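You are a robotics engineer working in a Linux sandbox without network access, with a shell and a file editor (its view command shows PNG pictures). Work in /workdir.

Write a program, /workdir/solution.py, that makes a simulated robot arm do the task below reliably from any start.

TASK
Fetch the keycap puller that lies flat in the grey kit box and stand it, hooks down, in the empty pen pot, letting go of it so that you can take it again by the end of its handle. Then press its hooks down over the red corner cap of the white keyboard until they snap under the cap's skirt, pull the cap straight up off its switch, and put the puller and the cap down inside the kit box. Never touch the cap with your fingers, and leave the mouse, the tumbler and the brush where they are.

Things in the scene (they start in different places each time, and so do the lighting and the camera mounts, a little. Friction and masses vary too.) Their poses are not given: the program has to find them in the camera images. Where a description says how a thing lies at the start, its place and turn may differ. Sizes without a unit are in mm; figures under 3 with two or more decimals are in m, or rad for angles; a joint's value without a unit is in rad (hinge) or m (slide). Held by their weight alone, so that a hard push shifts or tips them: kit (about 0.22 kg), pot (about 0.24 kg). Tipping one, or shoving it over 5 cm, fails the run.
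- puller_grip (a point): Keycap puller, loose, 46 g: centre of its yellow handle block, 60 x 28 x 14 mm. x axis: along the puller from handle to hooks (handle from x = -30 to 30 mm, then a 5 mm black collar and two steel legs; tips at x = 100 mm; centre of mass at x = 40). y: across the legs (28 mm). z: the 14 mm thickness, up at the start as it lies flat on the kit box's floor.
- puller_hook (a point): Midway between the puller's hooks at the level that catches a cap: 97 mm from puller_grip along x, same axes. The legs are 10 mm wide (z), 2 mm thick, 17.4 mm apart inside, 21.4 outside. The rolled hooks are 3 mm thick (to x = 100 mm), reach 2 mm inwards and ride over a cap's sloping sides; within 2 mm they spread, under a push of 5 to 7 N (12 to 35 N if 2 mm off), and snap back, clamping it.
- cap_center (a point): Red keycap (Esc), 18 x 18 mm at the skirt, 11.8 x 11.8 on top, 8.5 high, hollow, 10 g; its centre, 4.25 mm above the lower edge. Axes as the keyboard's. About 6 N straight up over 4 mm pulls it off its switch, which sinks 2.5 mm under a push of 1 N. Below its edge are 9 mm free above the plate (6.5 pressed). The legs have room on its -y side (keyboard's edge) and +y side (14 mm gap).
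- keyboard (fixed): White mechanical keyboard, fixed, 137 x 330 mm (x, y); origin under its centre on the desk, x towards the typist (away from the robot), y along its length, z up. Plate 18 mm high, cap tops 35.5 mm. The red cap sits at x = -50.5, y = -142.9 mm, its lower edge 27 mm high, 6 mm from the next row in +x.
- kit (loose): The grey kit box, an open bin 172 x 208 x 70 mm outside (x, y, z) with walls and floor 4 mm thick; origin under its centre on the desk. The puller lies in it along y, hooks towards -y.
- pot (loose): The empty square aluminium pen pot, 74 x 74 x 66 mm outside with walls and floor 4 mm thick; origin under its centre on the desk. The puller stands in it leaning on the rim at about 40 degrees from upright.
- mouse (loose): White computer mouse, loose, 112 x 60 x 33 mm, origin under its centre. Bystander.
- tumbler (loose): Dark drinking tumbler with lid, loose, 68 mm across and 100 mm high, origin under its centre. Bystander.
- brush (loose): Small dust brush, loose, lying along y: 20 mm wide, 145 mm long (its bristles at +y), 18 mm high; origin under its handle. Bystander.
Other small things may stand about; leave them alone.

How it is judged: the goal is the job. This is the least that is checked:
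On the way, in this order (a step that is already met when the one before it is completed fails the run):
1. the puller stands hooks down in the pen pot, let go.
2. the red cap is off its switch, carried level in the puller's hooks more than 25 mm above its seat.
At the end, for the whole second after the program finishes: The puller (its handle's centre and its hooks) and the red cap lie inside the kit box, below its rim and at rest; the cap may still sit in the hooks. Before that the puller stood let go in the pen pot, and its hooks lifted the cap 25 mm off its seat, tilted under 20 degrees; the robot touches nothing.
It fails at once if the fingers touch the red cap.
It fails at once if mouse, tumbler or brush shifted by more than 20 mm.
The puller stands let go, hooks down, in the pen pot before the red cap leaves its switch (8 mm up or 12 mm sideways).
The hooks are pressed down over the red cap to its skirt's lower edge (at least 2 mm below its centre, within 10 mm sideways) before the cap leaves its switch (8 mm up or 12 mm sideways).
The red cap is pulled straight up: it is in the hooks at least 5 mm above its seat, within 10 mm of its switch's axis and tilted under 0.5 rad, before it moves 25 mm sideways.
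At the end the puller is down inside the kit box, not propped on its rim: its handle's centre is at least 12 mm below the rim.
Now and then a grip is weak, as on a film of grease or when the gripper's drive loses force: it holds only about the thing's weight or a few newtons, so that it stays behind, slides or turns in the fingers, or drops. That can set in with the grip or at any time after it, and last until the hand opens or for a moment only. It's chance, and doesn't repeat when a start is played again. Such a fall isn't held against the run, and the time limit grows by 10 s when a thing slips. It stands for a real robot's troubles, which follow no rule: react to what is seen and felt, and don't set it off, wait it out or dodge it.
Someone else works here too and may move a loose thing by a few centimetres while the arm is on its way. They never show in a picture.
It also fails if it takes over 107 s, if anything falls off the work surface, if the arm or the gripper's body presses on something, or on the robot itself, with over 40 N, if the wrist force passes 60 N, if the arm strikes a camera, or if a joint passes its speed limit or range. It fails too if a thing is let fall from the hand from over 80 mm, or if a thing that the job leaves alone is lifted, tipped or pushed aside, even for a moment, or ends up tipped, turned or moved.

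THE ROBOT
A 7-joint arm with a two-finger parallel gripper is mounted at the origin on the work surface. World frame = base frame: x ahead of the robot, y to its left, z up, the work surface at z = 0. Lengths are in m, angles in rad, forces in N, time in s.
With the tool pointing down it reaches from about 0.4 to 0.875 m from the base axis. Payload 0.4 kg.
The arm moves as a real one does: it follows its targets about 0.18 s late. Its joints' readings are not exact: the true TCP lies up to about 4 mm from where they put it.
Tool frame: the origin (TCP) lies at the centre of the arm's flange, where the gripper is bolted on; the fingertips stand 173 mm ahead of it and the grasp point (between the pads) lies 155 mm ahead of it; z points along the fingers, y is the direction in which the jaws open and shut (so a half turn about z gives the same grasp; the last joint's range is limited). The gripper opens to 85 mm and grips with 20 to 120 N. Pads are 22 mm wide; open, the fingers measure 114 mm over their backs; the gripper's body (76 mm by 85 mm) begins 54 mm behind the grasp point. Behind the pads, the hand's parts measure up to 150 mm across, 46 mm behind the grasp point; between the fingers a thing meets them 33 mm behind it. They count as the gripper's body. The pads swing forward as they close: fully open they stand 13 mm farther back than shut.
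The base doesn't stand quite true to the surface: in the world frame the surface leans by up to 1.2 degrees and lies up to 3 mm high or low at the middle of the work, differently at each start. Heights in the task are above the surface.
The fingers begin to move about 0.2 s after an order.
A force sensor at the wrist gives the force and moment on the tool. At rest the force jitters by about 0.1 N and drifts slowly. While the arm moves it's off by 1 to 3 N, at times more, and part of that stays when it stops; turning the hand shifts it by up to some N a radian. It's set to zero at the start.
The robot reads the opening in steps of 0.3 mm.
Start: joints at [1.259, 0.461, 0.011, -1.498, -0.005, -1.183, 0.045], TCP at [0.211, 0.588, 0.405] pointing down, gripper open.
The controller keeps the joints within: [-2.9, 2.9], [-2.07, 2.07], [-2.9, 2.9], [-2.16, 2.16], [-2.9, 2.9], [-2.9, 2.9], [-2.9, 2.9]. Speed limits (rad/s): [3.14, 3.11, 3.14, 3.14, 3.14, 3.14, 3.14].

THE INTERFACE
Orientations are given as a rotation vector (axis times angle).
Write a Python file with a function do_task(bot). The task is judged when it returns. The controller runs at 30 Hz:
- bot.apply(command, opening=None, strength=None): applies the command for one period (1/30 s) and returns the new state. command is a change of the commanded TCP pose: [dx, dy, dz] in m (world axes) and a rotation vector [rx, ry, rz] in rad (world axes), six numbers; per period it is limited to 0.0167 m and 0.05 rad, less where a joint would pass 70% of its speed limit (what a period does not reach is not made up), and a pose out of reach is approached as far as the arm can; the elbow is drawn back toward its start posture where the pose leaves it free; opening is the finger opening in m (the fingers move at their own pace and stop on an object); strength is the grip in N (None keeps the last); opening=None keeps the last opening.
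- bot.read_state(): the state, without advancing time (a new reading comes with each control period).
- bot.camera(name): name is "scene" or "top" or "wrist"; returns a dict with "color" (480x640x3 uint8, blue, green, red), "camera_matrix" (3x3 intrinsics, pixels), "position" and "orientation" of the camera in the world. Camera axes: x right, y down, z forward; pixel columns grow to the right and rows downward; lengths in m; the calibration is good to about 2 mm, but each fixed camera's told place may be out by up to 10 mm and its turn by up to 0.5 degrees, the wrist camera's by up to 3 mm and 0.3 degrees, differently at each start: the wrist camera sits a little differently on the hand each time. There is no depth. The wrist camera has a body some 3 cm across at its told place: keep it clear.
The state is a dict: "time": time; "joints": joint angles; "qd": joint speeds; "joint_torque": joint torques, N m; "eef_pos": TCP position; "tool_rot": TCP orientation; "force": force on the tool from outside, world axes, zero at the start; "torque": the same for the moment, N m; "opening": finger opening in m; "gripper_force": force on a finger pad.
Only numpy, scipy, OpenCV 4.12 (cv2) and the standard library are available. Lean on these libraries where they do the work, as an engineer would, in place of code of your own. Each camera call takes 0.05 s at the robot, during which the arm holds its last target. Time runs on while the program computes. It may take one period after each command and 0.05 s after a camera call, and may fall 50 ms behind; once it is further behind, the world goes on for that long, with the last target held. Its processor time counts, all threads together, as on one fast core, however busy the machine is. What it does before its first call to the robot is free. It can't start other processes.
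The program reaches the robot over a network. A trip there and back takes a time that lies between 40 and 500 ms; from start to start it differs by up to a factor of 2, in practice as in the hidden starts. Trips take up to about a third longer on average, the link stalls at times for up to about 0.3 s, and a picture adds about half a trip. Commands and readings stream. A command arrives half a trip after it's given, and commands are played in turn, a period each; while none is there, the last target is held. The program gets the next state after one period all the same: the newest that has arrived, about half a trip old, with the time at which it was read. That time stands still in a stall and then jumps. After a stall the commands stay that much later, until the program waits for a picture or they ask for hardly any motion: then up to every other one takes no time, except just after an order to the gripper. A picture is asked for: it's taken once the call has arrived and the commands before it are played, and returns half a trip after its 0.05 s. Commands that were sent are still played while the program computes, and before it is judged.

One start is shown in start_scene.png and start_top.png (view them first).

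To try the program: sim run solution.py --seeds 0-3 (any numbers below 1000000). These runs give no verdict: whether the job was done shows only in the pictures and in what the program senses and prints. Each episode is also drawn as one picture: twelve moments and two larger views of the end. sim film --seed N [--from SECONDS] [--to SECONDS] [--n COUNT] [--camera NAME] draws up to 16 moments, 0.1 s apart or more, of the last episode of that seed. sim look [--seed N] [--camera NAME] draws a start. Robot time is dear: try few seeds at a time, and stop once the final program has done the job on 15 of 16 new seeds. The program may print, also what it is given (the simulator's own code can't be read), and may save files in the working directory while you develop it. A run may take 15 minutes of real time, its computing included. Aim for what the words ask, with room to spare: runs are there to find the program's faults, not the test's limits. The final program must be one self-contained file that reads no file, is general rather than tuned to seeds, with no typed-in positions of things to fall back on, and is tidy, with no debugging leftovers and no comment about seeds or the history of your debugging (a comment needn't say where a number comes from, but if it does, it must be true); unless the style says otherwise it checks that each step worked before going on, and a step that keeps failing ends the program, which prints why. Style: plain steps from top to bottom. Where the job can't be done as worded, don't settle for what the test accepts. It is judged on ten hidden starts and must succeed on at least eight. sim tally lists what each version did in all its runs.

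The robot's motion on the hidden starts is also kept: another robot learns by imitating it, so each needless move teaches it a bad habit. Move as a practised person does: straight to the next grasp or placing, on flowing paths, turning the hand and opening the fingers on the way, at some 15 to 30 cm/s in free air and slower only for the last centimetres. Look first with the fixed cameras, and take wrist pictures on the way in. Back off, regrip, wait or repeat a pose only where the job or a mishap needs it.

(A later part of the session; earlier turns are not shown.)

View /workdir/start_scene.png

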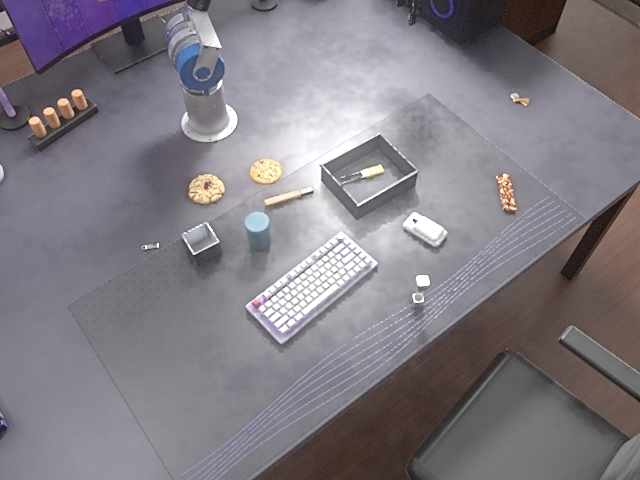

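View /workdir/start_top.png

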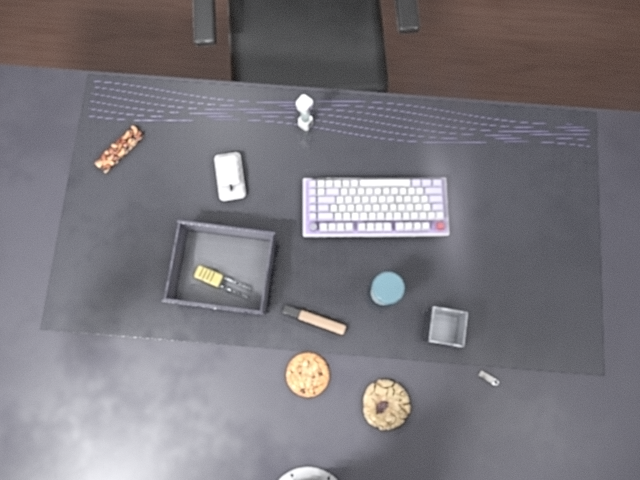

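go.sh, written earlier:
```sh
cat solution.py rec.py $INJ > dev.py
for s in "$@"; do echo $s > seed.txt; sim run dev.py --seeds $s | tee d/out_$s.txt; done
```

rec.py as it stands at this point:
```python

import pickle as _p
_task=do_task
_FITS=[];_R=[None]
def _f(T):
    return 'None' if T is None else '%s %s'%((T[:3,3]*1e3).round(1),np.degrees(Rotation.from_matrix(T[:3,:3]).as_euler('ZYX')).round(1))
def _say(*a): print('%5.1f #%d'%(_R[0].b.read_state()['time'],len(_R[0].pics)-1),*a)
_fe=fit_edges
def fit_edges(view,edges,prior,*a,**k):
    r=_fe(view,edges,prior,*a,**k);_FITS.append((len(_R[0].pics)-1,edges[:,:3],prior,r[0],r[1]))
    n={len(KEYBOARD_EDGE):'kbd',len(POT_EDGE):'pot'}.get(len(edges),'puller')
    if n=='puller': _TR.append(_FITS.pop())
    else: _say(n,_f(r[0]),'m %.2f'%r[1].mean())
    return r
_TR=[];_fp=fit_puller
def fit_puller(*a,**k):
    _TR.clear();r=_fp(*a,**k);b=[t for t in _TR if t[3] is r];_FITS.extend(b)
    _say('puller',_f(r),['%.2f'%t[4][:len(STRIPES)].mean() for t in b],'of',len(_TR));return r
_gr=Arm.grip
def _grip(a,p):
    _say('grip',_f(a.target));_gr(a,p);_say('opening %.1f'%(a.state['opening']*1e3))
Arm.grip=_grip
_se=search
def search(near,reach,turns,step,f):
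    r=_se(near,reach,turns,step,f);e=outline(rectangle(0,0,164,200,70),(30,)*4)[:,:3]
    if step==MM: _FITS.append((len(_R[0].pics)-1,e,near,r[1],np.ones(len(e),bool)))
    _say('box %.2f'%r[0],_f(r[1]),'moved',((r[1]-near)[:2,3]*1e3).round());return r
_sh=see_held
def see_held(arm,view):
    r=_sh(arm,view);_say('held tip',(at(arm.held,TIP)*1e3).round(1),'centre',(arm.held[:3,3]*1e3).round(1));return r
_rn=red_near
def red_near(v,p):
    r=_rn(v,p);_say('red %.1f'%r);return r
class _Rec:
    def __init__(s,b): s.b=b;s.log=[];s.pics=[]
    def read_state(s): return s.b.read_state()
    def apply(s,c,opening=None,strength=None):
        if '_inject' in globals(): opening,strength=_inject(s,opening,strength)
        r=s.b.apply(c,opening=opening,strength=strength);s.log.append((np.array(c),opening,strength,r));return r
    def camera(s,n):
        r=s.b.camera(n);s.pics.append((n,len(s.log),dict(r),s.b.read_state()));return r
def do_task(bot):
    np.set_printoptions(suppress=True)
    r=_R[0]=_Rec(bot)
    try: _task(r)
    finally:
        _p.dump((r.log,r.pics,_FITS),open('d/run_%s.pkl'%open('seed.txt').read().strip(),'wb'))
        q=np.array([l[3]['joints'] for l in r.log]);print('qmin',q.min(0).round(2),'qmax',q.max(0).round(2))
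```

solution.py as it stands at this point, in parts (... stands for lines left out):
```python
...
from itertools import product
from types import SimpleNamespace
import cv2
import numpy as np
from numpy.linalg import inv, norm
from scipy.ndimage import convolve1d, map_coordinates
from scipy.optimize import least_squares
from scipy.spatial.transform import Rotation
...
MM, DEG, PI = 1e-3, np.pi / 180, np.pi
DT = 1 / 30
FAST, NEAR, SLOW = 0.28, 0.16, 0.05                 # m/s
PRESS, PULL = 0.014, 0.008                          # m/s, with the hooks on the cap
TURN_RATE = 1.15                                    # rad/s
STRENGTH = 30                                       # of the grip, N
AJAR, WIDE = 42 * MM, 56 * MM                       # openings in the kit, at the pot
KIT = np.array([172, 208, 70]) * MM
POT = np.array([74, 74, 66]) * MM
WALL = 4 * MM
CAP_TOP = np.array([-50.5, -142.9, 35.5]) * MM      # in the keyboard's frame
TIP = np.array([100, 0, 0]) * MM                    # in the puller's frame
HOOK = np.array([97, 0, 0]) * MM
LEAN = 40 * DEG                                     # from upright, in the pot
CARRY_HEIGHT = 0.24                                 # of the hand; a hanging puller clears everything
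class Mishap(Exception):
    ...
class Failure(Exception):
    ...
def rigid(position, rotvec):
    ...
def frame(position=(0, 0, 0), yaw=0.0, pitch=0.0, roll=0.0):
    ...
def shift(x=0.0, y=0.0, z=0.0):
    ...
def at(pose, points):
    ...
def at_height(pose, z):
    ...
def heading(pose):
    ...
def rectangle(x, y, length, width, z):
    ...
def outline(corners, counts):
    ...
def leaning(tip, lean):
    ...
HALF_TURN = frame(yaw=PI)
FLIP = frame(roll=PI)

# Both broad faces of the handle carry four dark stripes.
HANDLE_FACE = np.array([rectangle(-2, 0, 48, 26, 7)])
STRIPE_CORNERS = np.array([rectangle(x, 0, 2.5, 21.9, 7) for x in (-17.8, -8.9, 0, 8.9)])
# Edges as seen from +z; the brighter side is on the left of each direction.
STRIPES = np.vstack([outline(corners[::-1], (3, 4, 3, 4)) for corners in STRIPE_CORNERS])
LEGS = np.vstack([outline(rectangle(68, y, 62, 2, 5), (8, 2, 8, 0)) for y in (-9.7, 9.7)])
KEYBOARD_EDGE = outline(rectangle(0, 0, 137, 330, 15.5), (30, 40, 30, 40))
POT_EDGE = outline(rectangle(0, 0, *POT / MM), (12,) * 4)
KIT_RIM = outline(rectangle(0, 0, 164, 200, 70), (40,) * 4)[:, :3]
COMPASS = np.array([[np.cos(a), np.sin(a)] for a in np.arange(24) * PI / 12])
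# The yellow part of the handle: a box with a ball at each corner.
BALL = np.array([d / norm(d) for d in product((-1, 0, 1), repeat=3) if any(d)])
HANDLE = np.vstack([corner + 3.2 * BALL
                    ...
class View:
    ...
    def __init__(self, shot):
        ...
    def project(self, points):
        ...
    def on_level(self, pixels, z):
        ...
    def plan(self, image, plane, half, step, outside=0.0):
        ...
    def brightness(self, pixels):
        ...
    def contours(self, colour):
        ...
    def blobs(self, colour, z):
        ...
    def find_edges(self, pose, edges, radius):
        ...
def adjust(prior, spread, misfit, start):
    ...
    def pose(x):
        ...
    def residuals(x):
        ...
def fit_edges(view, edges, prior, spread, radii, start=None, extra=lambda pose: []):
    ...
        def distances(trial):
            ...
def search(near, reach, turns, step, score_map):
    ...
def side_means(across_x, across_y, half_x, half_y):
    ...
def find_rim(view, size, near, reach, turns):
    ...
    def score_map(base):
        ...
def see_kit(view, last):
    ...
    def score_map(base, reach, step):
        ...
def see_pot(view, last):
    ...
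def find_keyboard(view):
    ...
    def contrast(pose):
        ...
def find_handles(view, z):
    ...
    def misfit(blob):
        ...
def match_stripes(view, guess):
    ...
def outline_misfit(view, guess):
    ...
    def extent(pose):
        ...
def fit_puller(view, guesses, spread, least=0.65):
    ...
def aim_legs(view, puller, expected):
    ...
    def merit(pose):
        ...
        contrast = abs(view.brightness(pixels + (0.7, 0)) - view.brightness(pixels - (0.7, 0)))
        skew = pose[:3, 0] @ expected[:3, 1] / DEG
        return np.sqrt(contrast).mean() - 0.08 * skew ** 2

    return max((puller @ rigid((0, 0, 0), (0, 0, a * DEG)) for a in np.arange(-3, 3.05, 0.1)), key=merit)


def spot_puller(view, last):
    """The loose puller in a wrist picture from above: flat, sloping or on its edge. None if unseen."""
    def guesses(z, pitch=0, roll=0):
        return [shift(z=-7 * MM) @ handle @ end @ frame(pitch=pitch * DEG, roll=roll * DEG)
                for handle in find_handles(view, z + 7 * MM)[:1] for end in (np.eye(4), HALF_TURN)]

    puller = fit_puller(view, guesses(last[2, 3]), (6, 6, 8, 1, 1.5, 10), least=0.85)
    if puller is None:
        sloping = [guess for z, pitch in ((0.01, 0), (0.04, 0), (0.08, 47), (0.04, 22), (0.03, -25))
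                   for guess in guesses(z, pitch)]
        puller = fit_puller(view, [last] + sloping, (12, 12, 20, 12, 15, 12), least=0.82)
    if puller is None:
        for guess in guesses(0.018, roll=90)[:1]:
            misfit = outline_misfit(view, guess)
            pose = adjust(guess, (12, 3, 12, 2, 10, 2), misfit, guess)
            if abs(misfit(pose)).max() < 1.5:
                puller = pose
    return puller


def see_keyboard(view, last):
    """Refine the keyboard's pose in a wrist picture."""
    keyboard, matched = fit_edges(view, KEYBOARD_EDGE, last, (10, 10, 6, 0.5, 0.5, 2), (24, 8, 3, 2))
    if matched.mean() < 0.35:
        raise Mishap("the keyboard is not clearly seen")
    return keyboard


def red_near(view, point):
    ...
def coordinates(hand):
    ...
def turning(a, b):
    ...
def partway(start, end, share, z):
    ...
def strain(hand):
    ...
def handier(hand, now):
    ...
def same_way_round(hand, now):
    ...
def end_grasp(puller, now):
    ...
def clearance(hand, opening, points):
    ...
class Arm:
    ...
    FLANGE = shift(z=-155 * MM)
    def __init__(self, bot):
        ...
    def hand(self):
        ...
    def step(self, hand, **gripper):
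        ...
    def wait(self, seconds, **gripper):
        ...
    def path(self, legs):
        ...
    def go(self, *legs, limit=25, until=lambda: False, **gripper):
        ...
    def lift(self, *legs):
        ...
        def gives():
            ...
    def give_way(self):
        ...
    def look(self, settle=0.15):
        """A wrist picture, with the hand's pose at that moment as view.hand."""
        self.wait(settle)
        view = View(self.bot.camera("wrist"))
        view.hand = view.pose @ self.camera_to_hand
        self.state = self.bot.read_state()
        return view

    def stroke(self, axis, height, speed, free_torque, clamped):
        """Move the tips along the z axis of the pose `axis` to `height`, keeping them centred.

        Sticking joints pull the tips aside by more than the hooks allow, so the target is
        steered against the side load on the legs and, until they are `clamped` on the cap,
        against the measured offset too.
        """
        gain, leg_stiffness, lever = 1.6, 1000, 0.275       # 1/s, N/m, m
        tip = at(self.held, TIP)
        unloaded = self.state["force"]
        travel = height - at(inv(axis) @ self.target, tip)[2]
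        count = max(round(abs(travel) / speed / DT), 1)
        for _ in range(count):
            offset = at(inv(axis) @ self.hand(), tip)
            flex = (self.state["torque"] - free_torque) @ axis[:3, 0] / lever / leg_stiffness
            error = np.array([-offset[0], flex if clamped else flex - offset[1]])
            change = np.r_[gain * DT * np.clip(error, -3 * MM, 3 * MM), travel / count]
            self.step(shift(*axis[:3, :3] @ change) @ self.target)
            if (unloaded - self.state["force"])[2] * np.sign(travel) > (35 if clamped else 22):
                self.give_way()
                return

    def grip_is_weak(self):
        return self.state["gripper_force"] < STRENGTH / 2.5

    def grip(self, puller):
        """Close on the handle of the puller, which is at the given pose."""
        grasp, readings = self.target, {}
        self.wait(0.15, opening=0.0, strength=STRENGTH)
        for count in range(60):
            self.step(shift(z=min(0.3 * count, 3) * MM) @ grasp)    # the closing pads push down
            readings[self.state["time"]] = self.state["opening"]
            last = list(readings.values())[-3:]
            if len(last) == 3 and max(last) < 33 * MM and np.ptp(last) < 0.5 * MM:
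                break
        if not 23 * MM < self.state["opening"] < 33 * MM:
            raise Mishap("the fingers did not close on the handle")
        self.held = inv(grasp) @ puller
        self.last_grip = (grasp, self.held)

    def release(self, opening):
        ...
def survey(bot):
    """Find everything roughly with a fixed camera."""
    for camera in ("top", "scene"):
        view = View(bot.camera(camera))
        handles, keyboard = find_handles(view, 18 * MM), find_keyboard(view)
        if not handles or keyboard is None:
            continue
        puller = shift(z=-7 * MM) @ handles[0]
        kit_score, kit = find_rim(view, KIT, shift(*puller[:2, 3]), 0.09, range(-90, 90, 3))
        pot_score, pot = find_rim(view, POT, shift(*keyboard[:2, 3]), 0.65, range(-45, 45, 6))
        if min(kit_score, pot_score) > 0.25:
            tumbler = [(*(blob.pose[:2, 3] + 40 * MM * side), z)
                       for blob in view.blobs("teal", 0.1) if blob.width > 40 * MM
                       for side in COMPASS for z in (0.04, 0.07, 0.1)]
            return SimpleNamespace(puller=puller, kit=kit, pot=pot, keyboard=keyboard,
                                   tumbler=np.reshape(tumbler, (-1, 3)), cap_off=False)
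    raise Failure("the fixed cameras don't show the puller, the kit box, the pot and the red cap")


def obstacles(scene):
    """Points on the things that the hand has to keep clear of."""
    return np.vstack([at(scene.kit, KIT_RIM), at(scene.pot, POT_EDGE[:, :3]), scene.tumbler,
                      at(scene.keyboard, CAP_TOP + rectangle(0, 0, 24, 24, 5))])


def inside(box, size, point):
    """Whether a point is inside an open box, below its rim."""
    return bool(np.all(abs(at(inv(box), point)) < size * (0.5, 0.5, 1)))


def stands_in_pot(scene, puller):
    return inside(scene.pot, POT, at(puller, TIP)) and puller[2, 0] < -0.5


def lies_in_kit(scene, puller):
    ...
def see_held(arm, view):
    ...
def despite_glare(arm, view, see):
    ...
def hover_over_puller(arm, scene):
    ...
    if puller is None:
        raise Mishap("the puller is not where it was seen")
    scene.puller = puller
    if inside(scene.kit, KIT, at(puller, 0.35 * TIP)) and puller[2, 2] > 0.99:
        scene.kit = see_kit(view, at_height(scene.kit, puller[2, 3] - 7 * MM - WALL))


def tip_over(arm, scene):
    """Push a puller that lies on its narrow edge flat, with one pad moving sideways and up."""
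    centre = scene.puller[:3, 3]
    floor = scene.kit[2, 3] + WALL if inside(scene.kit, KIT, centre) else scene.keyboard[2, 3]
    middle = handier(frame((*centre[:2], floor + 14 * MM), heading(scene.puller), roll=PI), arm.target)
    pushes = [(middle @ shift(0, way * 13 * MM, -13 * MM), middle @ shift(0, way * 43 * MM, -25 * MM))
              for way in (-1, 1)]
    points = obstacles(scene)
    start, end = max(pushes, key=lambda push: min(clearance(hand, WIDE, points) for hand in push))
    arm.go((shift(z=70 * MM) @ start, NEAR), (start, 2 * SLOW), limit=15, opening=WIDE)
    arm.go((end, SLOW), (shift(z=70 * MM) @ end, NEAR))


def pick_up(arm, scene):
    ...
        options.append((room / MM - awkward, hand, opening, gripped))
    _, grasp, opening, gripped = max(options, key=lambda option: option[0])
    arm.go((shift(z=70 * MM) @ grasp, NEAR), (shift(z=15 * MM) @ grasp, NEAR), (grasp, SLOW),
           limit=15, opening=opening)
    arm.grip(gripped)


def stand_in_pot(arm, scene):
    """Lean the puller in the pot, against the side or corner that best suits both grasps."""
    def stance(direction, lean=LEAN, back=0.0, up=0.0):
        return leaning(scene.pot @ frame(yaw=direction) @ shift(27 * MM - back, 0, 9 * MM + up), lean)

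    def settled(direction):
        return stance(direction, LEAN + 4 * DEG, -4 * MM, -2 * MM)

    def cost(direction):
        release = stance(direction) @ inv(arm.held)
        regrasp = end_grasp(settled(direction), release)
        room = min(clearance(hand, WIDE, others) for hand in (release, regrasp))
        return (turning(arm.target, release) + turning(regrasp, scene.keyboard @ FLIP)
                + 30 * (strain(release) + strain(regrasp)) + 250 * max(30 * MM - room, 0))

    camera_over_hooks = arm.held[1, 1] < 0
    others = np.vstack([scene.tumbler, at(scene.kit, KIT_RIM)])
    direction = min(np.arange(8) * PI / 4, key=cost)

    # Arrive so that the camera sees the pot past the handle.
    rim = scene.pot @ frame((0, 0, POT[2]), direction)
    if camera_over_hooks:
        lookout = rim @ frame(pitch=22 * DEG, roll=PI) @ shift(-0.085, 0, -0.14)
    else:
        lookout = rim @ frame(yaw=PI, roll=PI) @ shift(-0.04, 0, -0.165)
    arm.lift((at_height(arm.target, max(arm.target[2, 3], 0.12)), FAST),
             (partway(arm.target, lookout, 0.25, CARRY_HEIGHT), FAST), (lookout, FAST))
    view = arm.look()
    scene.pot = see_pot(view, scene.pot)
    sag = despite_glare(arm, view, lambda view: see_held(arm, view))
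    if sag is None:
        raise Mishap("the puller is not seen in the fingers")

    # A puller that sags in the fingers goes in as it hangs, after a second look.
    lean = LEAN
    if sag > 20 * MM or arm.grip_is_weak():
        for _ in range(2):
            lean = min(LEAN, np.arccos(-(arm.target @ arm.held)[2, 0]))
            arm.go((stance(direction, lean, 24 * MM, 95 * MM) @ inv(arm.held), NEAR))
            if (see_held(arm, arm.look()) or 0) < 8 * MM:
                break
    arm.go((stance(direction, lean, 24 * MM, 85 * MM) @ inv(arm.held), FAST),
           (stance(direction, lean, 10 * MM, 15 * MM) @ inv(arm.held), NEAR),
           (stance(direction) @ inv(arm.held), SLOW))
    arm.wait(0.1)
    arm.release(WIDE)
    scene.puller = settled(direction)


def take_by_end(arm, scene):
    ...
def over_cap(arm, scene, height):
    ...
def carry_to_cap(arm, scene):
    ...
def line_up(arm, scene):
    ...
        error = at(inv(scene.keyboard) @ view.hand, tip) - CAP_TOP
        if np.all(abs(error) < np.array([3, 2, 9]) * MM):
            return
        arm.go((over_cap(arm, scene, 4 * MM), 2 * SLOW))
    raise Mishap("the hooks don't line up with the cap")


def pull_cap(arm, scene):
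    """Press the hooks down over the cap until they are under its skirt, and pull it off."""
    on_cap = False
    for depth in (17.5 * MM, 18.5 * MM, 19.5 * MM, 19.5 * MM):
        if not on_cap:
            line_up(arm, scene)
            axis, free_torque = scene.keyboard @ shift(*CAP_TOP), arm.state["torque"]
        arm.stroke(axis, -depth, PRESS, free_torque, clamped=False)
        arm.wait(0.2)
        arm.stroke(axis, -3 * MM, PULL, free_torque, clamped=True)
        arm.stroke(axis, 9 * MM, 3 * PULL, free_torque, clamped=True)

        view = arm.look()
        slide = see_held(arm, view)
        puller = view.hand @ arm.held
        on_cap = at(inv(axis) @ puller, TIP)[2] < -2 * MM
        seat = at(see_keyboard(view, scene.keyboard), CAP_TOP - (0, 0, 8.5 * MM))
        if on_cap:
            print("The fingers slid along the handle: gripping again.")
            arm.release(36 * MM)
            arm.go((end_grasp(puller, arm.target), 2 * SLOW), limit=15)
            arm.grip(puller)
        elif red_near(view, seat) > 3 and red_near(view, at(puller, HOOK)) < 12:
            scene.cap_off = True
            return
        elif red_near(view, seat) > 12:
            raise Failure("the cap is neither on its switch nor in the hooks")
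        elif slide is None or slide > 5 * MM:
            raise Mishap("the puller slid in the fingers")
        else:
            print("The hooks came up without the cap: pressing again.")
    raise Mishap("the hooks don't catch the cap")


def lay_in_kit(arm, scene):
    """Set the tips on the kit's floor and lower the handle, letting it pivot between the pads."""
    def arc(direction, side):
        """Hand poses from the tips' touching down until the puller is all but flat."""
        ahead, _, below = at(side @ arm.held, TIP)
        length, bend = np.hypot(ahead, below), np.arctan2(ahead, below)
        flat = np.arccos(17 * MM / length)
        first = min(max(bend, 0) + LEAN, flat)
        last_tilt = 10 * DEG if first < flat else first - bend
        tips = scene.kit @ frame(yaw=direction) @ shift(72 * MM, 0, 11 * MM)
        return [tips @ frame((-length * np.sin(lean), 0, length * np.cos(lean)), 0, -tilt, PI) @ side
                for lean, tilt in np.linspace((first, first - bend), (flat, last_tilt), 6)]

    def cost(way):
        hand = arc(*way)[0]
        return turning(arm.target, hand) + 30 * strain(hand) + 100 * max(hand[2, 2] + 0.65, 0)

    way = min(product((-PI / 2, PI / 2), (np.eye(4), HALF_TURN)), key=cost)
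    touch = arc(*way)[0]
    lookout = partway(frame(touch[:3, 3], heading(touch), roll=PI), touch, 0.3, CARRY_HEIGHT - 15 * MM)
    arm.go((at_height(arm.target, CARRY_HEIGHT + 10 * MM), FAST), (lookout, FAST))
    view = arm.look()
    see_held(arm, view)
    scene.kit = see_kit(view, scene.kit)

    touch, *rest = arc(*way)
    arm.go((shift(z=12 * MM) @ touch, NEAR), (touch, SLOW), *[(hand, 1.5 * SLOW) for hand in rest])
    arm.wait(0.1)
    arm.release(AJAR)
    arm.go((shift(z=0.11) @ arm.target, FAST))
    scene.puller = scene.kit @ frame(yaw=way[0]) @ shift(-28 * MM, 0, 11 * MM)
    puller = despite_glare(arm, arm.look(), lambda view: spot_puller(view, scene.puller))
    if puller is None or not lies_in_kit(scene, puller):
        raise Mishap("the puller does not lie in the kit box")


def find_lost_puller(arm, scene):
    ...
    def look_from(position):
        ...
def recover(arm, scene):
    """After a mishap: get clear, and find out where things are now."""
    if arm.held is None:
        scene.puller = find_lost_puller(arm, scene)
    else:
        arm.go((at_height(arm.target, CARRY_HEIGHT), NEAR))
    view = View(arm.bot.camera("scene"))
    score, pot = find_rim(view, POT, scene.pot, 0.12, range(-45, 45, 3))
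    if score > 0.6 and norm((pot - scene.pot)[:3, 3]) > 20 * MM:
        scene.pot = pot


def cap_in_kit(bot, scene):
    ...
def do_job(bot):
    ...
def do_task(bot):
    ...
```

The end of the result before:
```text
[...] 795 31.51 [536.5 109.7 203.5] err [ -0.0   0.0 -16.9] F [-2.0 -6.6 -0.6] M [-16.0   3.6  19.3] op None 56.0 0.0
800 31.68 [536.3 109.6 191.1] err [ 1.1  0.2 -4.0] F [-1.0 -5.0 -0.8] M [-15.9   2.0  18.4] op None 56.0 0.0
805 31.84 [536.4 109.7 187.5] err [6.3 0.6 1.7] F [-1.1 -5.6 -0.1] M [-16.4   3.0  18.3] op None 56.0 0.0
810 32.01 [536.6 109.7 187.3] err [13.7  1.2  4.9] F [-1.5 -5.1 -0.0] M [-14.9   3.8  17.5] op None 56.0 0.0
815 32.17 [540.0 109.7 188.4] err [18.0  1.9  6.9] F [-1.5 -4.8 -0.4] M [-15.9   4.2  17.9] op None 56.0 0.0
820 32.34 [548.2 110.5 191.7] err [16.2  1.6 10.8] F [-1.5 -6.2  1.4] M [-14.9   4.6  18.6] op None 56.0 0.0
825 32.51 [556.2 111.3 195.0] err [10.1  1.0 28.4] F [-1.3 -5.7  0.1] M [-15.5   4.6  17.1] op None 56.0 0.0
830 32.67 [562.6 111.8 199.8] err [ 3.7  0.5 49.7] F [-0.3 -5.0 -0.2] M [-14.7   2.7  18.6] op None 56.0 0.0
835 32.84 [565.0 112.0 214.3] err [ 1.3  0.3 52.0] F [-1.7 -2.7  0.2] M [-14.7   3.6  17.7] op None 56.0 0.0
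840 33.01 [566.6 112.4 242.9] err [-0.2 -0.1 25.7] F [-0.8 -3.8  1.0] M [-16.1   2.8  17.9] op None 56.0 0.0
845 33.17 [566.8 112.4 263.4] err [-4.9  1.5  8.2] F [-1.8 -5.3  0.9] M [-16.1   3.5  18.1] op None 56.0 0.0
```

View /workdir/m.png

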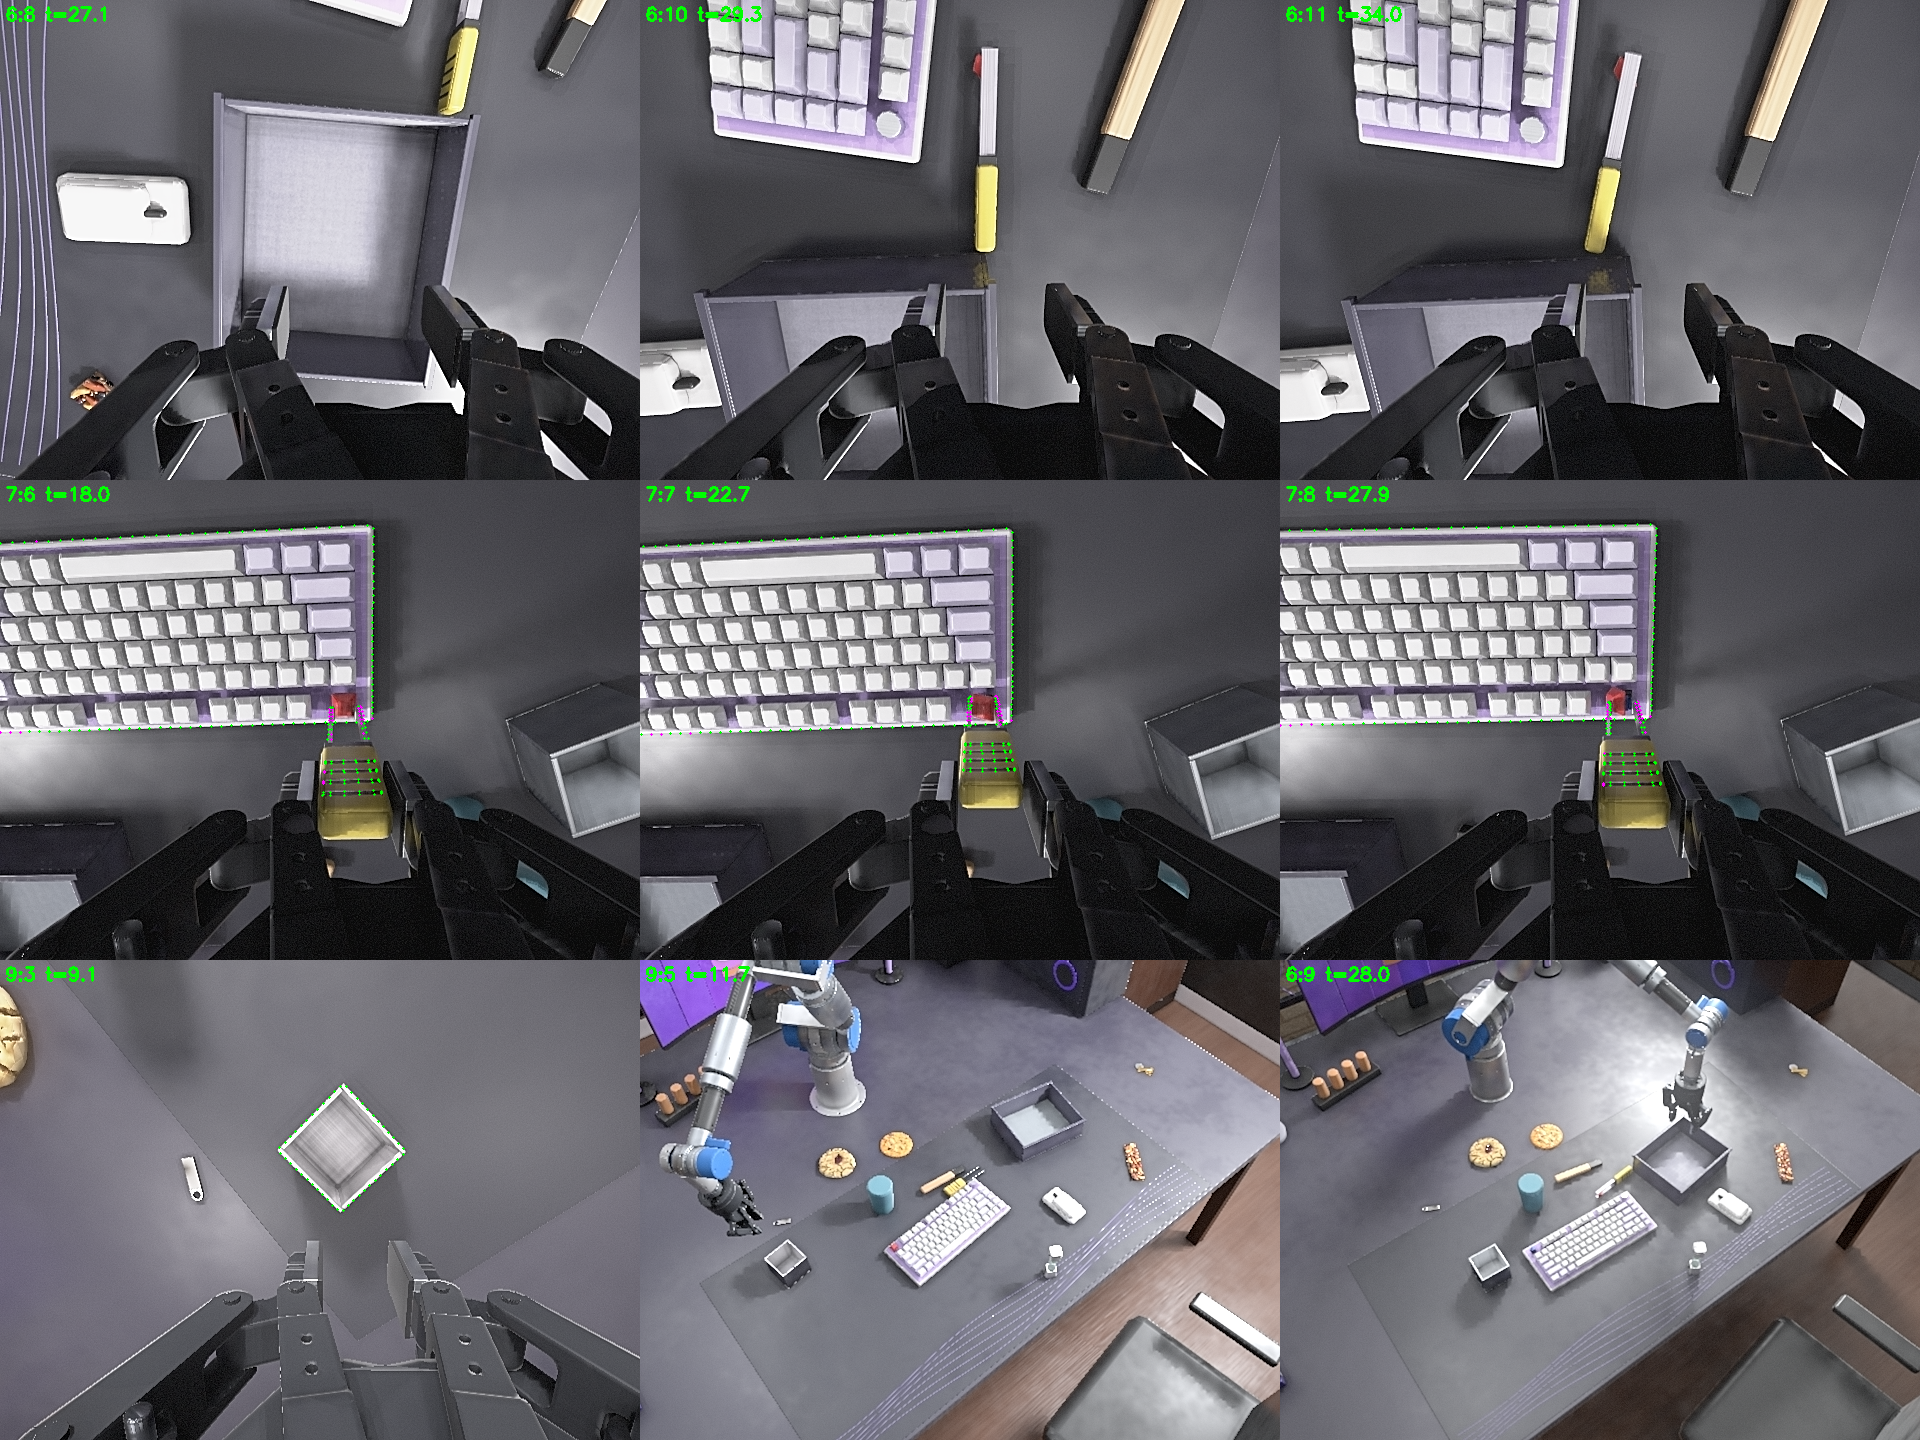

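```bash
cd /workdir; python3 - <<'E'
s=open('solution.py').read()
def rep(a,b,n=1):
    global s
    assert s.count(a)==n,(a,s.count(a))
    s=s.replace(a,b)
def cut(a,b,new):
    global s
    i=s.index(a);j=s.index(b,i);s=s[:i]+new+s[j:]
cut('def spot_puller','def see_keyboard','''def spot_puller(view, last):
    """The loose puller in a wrist picture from above: flat, sloping or on its edge. None if unseen."""
    def guesses(z, pitch=0, roll=0):
        return [shift(z=-7 * MM) @ handle @ end @ frame(pitch=pitch * DEG, roll=roll * DEG)
                for handle in find_handles(view, z + 7 * MM)[:1] for end in (np.eye(4), HALF_TURN)]

    def leg_contrast(pose):
        both_ways = [view.find_edges(pose, UPPER_LEG * np.repeat((1, way), 3), 3)[2] for way in (1, -1)]
        return np.median(np.maximum(*both_ways))

    puller = fit_puller(view, guesses(last[2, 3]), (6, 6, 8, 1, 1.5, 10), least=0.85)
    if puller is None:
        sloping = [guess for z, pitch in ((0.01, 0), (0.04, 0), (0.08, 47), (0.04, 22), (0.03, -25))
                   for guess in guesses(z, pitch)]
        puller = fit_puller(view, [last] + sloping, (12, 12, 20, 12, 15, 12), least=0.82)
    if puller is None:
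        on_edge = [adjust(guess, (12, 3, 12, 2, 10, 2), outline_misfit(view, guess), guess)
                   for guess in guesses(0.018, roll=90)]
        puller = max((pose for pose in on_edge if abs(outline_misfit(view, pose)(pose)).max() < 1.5),
                     key=leg_contrast, default=None)
    return puller


''')
rep("KEYBOARD_EDGE = ","UPPER_LEG = outline(rectangle(68, 0, 56, 10, 10.7)[:, [0, 2, 1]], (10, 0, 10, 0))\nKEYBOARD_EDGE = ")
rep('''                  "teal": [''','''                  "wood": [((8, 40, 110), (19, 160, 255))],
                  "teal": [''')
rep('''            return SimpleNamespace(puller=puller, kit=kit, pot=pot, keyboard=keyboard,
                                   tumbler=np.reshape(tumbler, (-1, 3)), cap_off=False)''','''            brush = [at(blob.pose, (x * MM, y * MM, 0))
                     for blob in view.blobs("wood", 18 * MM) if blob.length > max(70 * MM, 3 * blob.width)
                     for x in range(-95, 96, 10) for y in (-10, 10)]
            return SimpleNamespace(puller=puller, kit=kit, pot=pot, keyboard=keyboard, cap_off=False,
                                   bystanders=np.reshape(tumbler + brush, (-1, 3)))''')
cut("    return np.vstack([at(scene.kit, KIT_RIM), at(scene.pot","\n\n\ndef inside",'''    keyboard = np.vstack([KEYBOARD_EDGE[:, :3], CAP_TOP + rectangle(0, 0, 24, 24, 5)])
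    return np.vstack([at(scene.kit, KIT_RIM), at(scene.pot, POT_EDGE[:, :3]),
                      at(scene.keyboard, keyboard), scene.bystanders])''')
rep("scene.tumbler","scene.bystanders")
cut('def tip_over','def stand_in_pot','''def descend(arm, scene, grasp, opening):
    """Lower the hand onto the lying puller; outside the kit box, feel for things beside it."""
    last, speed = (15 * MM, SLOW) if lies_in_kit(scene, scene.puller) else (30 * MM, PRESS)
    arm.go((shift(z=70 * MM) @ grasp, NEAR), (shift(z=last) @ grasp, NEAR), (grasp, speed),
           limit=12, opening=opening)


def turn_flat(arm, scene):
    """Take a puller that lies on its narrow edge and set it down in the kit box so that it tips flat."""
    centre = scene.puller[:3, 3]
    floor = scene.kit[2, 3] + WALL if inside(scene.kit, KIT, centre) else scene.keyboard[2, 3]
    level = frame((*centre[:2], floor + 14 * MM), heading(scene.puller))
    grasp = same_way_round(level @ frame((5 * MM, 0, 16 * MM), roll=PI), arm.target)
    descend(arm, scene, grasp, 32 * MM)
    arm.grip(scene.puller, 14 * MM)

    places = [scene.kit @ frame(yaw=yaw) @ frame((-35 * MM, way * 25 * MM, 23 * MM), roll=way * 40 * DEG)
              @ inv(level) @ grasp for yaw in (0, PI) for way in (-1, 1)]
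    place = min(places, key=lambda hand: turning(grasp, hand) + 30 * strain(hand))
    arm.go((at_height(grasp, 0.16), FAST), (at_height(place, 0.16), FAST),
           (shift(z=20 * MM) @ place, NEAR), (place, SLOW))
    arm.release(WIDE)
    arm.go((at_height(place, 0.13), NEAR))
    scene.puller = at_height(frame(place[:3, 3], heading(place)), scene.kit[2, 3] + 11 * MM)


def plan_grasp(scene, now):
    """The plainest grasp across the handle that has room: (hand, opening, the puller once gripped).

    Next to a wall the hand moves along the handle, tilts away or turns its jaws, which
    then swing the puller into line as they close.
    """
    def awkwardness(way):
        return np.abs(way) @ (0.15, 0.08, 0.4, 0.45)

    points, options = obstacles(scene), []
    ways = product((0, 9, -16), (0, -12, 12, -24, 24), (0, -20, 15), (0, -4, 4, -8, 8))
    for way in sorted(ways, key=awkwardness):
        along, yaw, pitch, roll = way
        spot = shift((along - 4) * MM)
        pivot = scene.puller @ spot @ frame(yaw=yaw * DEG)
        height = (-4.5 + 0.25 * abs(roll) + 0.15 * abs(pitch)) * MM
        fingertips = pivot @ frame((0, 0, height), 0, pitch * DEG, PI + roll * DEG)
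        hand = same_way_round(fingertips @ shift(z=-17 * MM), now)
        opening, gripped = AJAR + abs(yaw) / 2 * MM, pivot @ inv(spot)
        room = clearance(hand, opening, points)
        if yaw:
            room = min(room, norm((points - at(gripped, TIP))[:, :2], axis=1).min() - 8 * MM)
        options.append((min(room / MM, 4) - awkwardness(way), hand, opening, gripped))
        if room > 4 * MM:
            break
    return max(options, key=lambda option: option[0])[1:]


def pick_up(arm, scene):
    """Take the lying puller across its handle, from above."""
    hover_over_puller(arm, scene)
    if abs(scene.puller[2, 1]) > 0.8:
        raise Mishap("the puller lies on its edge")
    grasp, opening, gripped = plan_grasp(scene, arm.target)
    descend(arm, scene, grasp, opening)
    arm.grip(gripped)


''')
rep('''    def grip(self, puller):
        """Close on the handle of the puller, which is at the given pose."""''','''    def grip(self, puller, width=28 * MM):
        """Close on the handle of the puller, which is at the given pose."""''')
rep("max(last) < 33 * MM","max(last) < width + 5 * MM")
rep('if not 23 * MM < self.state["opening"] < 33 * MM:','if abs(self.state["opening"] - width) > 5 * MM:')
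rep('''        scene.puller = find_lost_puller(arm, scene)
''','''        scene.puller = find_lost_puller(arm, scene)
        if abs(scene.puller[2, 1]) > 0.8 and not (scene.cap_off and lies_in_kit(scene, scene.puller)):
            hover_over_puller(arm, scene)
            turn_flat(arm, scene)
            hover_over_puller(arm, scene)
''')
cut("    def stroke(","    def grip_is_weak",'''    def stroke(self, axis, height, speed, free):
        """Move the tips along the z axis of the pose `axis` to `height`, keeping them centred.

        Sticking joints pull the tips aside by more than the hooks allow, so the target is
        steered against the side load on the legs and, on the way down, against the measured
        offset too. `free` is a state in which the puller touched nothing.
        """
        gain, leg_stiffness, lever = 1.6, 1000, 0.275       # 1/s, N/m, m
        tip = at(self.held, TIP)
        travel = height - at(inv(axis) @ self.target, tip)[2]
        count = max(round(abs(travel) / speed / DT), 1)
        for _ in range(count):
            offset = at(inv(axis) @ self.hand(), tip)
            push = (self.state["force"] - free["force"])[2]
            if travel < 0 and push > (7 if offset[2] < -12 * MM else 18):
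                return
            flex = (self.state["torque"] - free["torque"]) @ axis[:3, 0] / lever / leg_stiffness
            error = np.clip([-offset[0], flex - offset[1] if travel < 0 else flex], -3 * MM, 3 * MM)
            steer = gain * DT * error if push < 6 else (0, 0)   # tips pressed on the plate can't follow
            self.step(shift(*axis[:3, :3] @ np.r_[steer, travel / count]) @ self.target)

''')
cut("def pull_cap","def lay_in_kit",'''def pull_cap(arm, scene):
    """Press the hooks down over the cap until they are under its skirt, and pull it off."""
    def tip_height():
        return at(inv(axis) @ view.hand @ arm.held, TIP)[2]

    line_up(arm, scene)
    axis, free = scene.keyboard @ shift(*CAP_TOP), arm.state
    hooked = False
    for depth in (17.5 * MM, 18.5 * MM, 19.5 * MM, 19.5 * MM):
        if not hooked:
            arm.stroke(axis, -depth, PRESS, free)
            arm.wait(0.2)
        arm.stroke(axis, -3 * MM, PULL, free)
        arm.stroke(axis, 9 * MM, 3 * PULL, free)

        view = arm.look()
        slide = see_held(arm, view)
        from_seat = red_near(view, at(see_keyboard(view, scene.keyboard), CAP_TOP - (0, 0, 8.5 * MM)))
        from_hooks = red_near(view, at(view.hand @ arm.held, HOOK))
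        if tip_height() < -2 * MM:
            print("The fingers slid along the handle: gripping again.")
            puller = view.hand @ arm.held
            arm.release(36 * MM)
            arm.go((end_grasp(puller, arm.target), SLOW), limit=12)
            arm.grip(puller)
            view = arm.look()
            see_held(arm, view)
        elif from_seat > 3 and from_hooks < 8:
            scene.cap_off = True
            return
        elif from_seat > 6:
            raise Failure("the cap is neither on its switch nor in the hooks")
        elif slide is None or slide > 6 * MM or arm.grip_is_weak():
            raise Mishap("the puller slid in the fingers")
        else:
            print("The hooks came up without the cap: pressing again.")
        hooked = tip_height() < -12 * MM
    raise Mishap("the hooks don't catch the cap")


''')
open('solution.py','w').write(s)
s=open('rec.py').read().replace("def _grip(a,p):","def _grip(a,*p):").replace("_gr(a,p)","_gr(a,*p)");open('rec.py','w').write(s)
E
F='grep -v -e #.*box -e kbd -e qmin -e opening'; echo "2 9.6 0.036 0.45" > inj.txt; INJ=inj.py bash go.sh 6 | $F | sed '4,16d'; echo "2 6.3 0.0286 30" > inj.txt; INJ=inj.py bash go.sh 7| $F| sed '4,10d'
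```

```text
seed 6: ran (40.35 s, 0.88 s of it while the program computed)
  peaks (forces smoothed over 0.04 s; joint_speed as a share of its limit): {'wrist_N': 16.35, 'joint_speed': 0.44}
  printed:
     23.9 #7 red 3.8
     23.9 #7 red 0.9
     25.1 #7 INJECT
    Mishap: the puller slipped out of the fingers.
     27.1 #8 puller None [] of 4
     27.2 #8 puller [506.5  86.   17.5] [-65.3   0.9   1.5] ['1.00'] of 4
     28.8 #10 puller [504.4  85.4  14. ] [-64.7   3.    0. ] ['1.00'] of 2
     31.9 #10 grip [502.9  88.4  26.7] [ -64.7    3.  -180. ]
     34.8 #11 puller [584.3 284.8 214.1] [-82.5   0.6   0.1] ['0.98'] of 2
     34.8 #11 held tip [103.9   0.6  13.6] centre [ 3.9 -0.1 13.9]
     38.4 #12 puller [586.6 289.1  16.9] [-82.3   2.9  -0. ] ['1.00'] of 2
    Giving up: the puller lies in the kit box, but the cap is not seen there.
seed 6 drawn, picture: /workdir/pics/film_38_6.png
seed 7: ran (41.1 s, 0.82 s of it while the program computed)
  peaks (forces smoothed over 0.04 s; joint_speed as a share of its limit): {'wrist_N': 16.89, 'joint_speed': 0.45}
  printed:
     16.8 #5 puller [585.9 -74.5 167.5] [-88.2  88.6 -85.5] ['0.91'] of 2
     16.8 #5 held tip [  4.2   0.9 118.4] centre [-2.6 -1.3 18.7]
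     18.0 #6 puller [594.  -75.6 146.9] [-165.8   88.7 -161.5] ['0.91'] of 2
     18.0 #6 held tip [  3.4   1.1 114.2] centre [-0.8 -2.  14.3]
     20.2 #6 INJECT
     22.7 #7 puller [594.7 -75.3 125.3] [168.7  87.4 174. ] ['0.95'] of 2
     22.7 #7 held tip [  2.3   1.5 135.8] centre [ 0.6 -1.6 35.9]
     22.7 #7 red 1.2
     22.7 #7 red 2.7
    The fingers slid along the handle: gripping again.
     23.9 #7 grip [595.5 -75.5 142.3] [  -5.3    6.6 -179.7]
     24.8 #8 puller [590.5 -73.2 121.1] [57.5 89.2 62.3] ['0.93'] of 2
     24.8 #8 held tip [  9.9  -0.6 122.6] centre [-2.4 -1.8 23.4]
     27.3 #9 puller [592.7 -74.2 149.7] [-93.7  89.1 -90.2] ['0.89'] of 2
     27.3 #9 held tip [ 10.2  -0.7 119.9] centre [-1.1 -2.  20.5]
     27.3 #9 red 0.4
     27.3 #9 red 10.2
    The hooks came up without the cap: pressing again.
     32.7 #10 puller [592.3 -74.6 146.5] [-58.7  89.4 -55.1] ['0.89'] of 2
     32.8 #10 held tip [ 10.6  -0.5 120.4] centre [-1.3 -2.  21.1]
     32.8 #10 red 8.9
     32.8 #10 red 1.2
     35.3 #11 puller [415.8 259.3 207.4] [ -87.7   84.5 -173.5] ['1.00'] of 2
     35.3 #11 held tip [ 11.3  -0.8 122.3] centre [-1.9 -1.8 23.1]
     39.5 #12 puller [417.9 283.   18.4] [-95.4   1.1   0.3] ['1.00'] of 4
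    Done: the puller and the red cap lie in the kit box.
seed 7 drawn, picture: /workdir/pics/film_39_7.png
```

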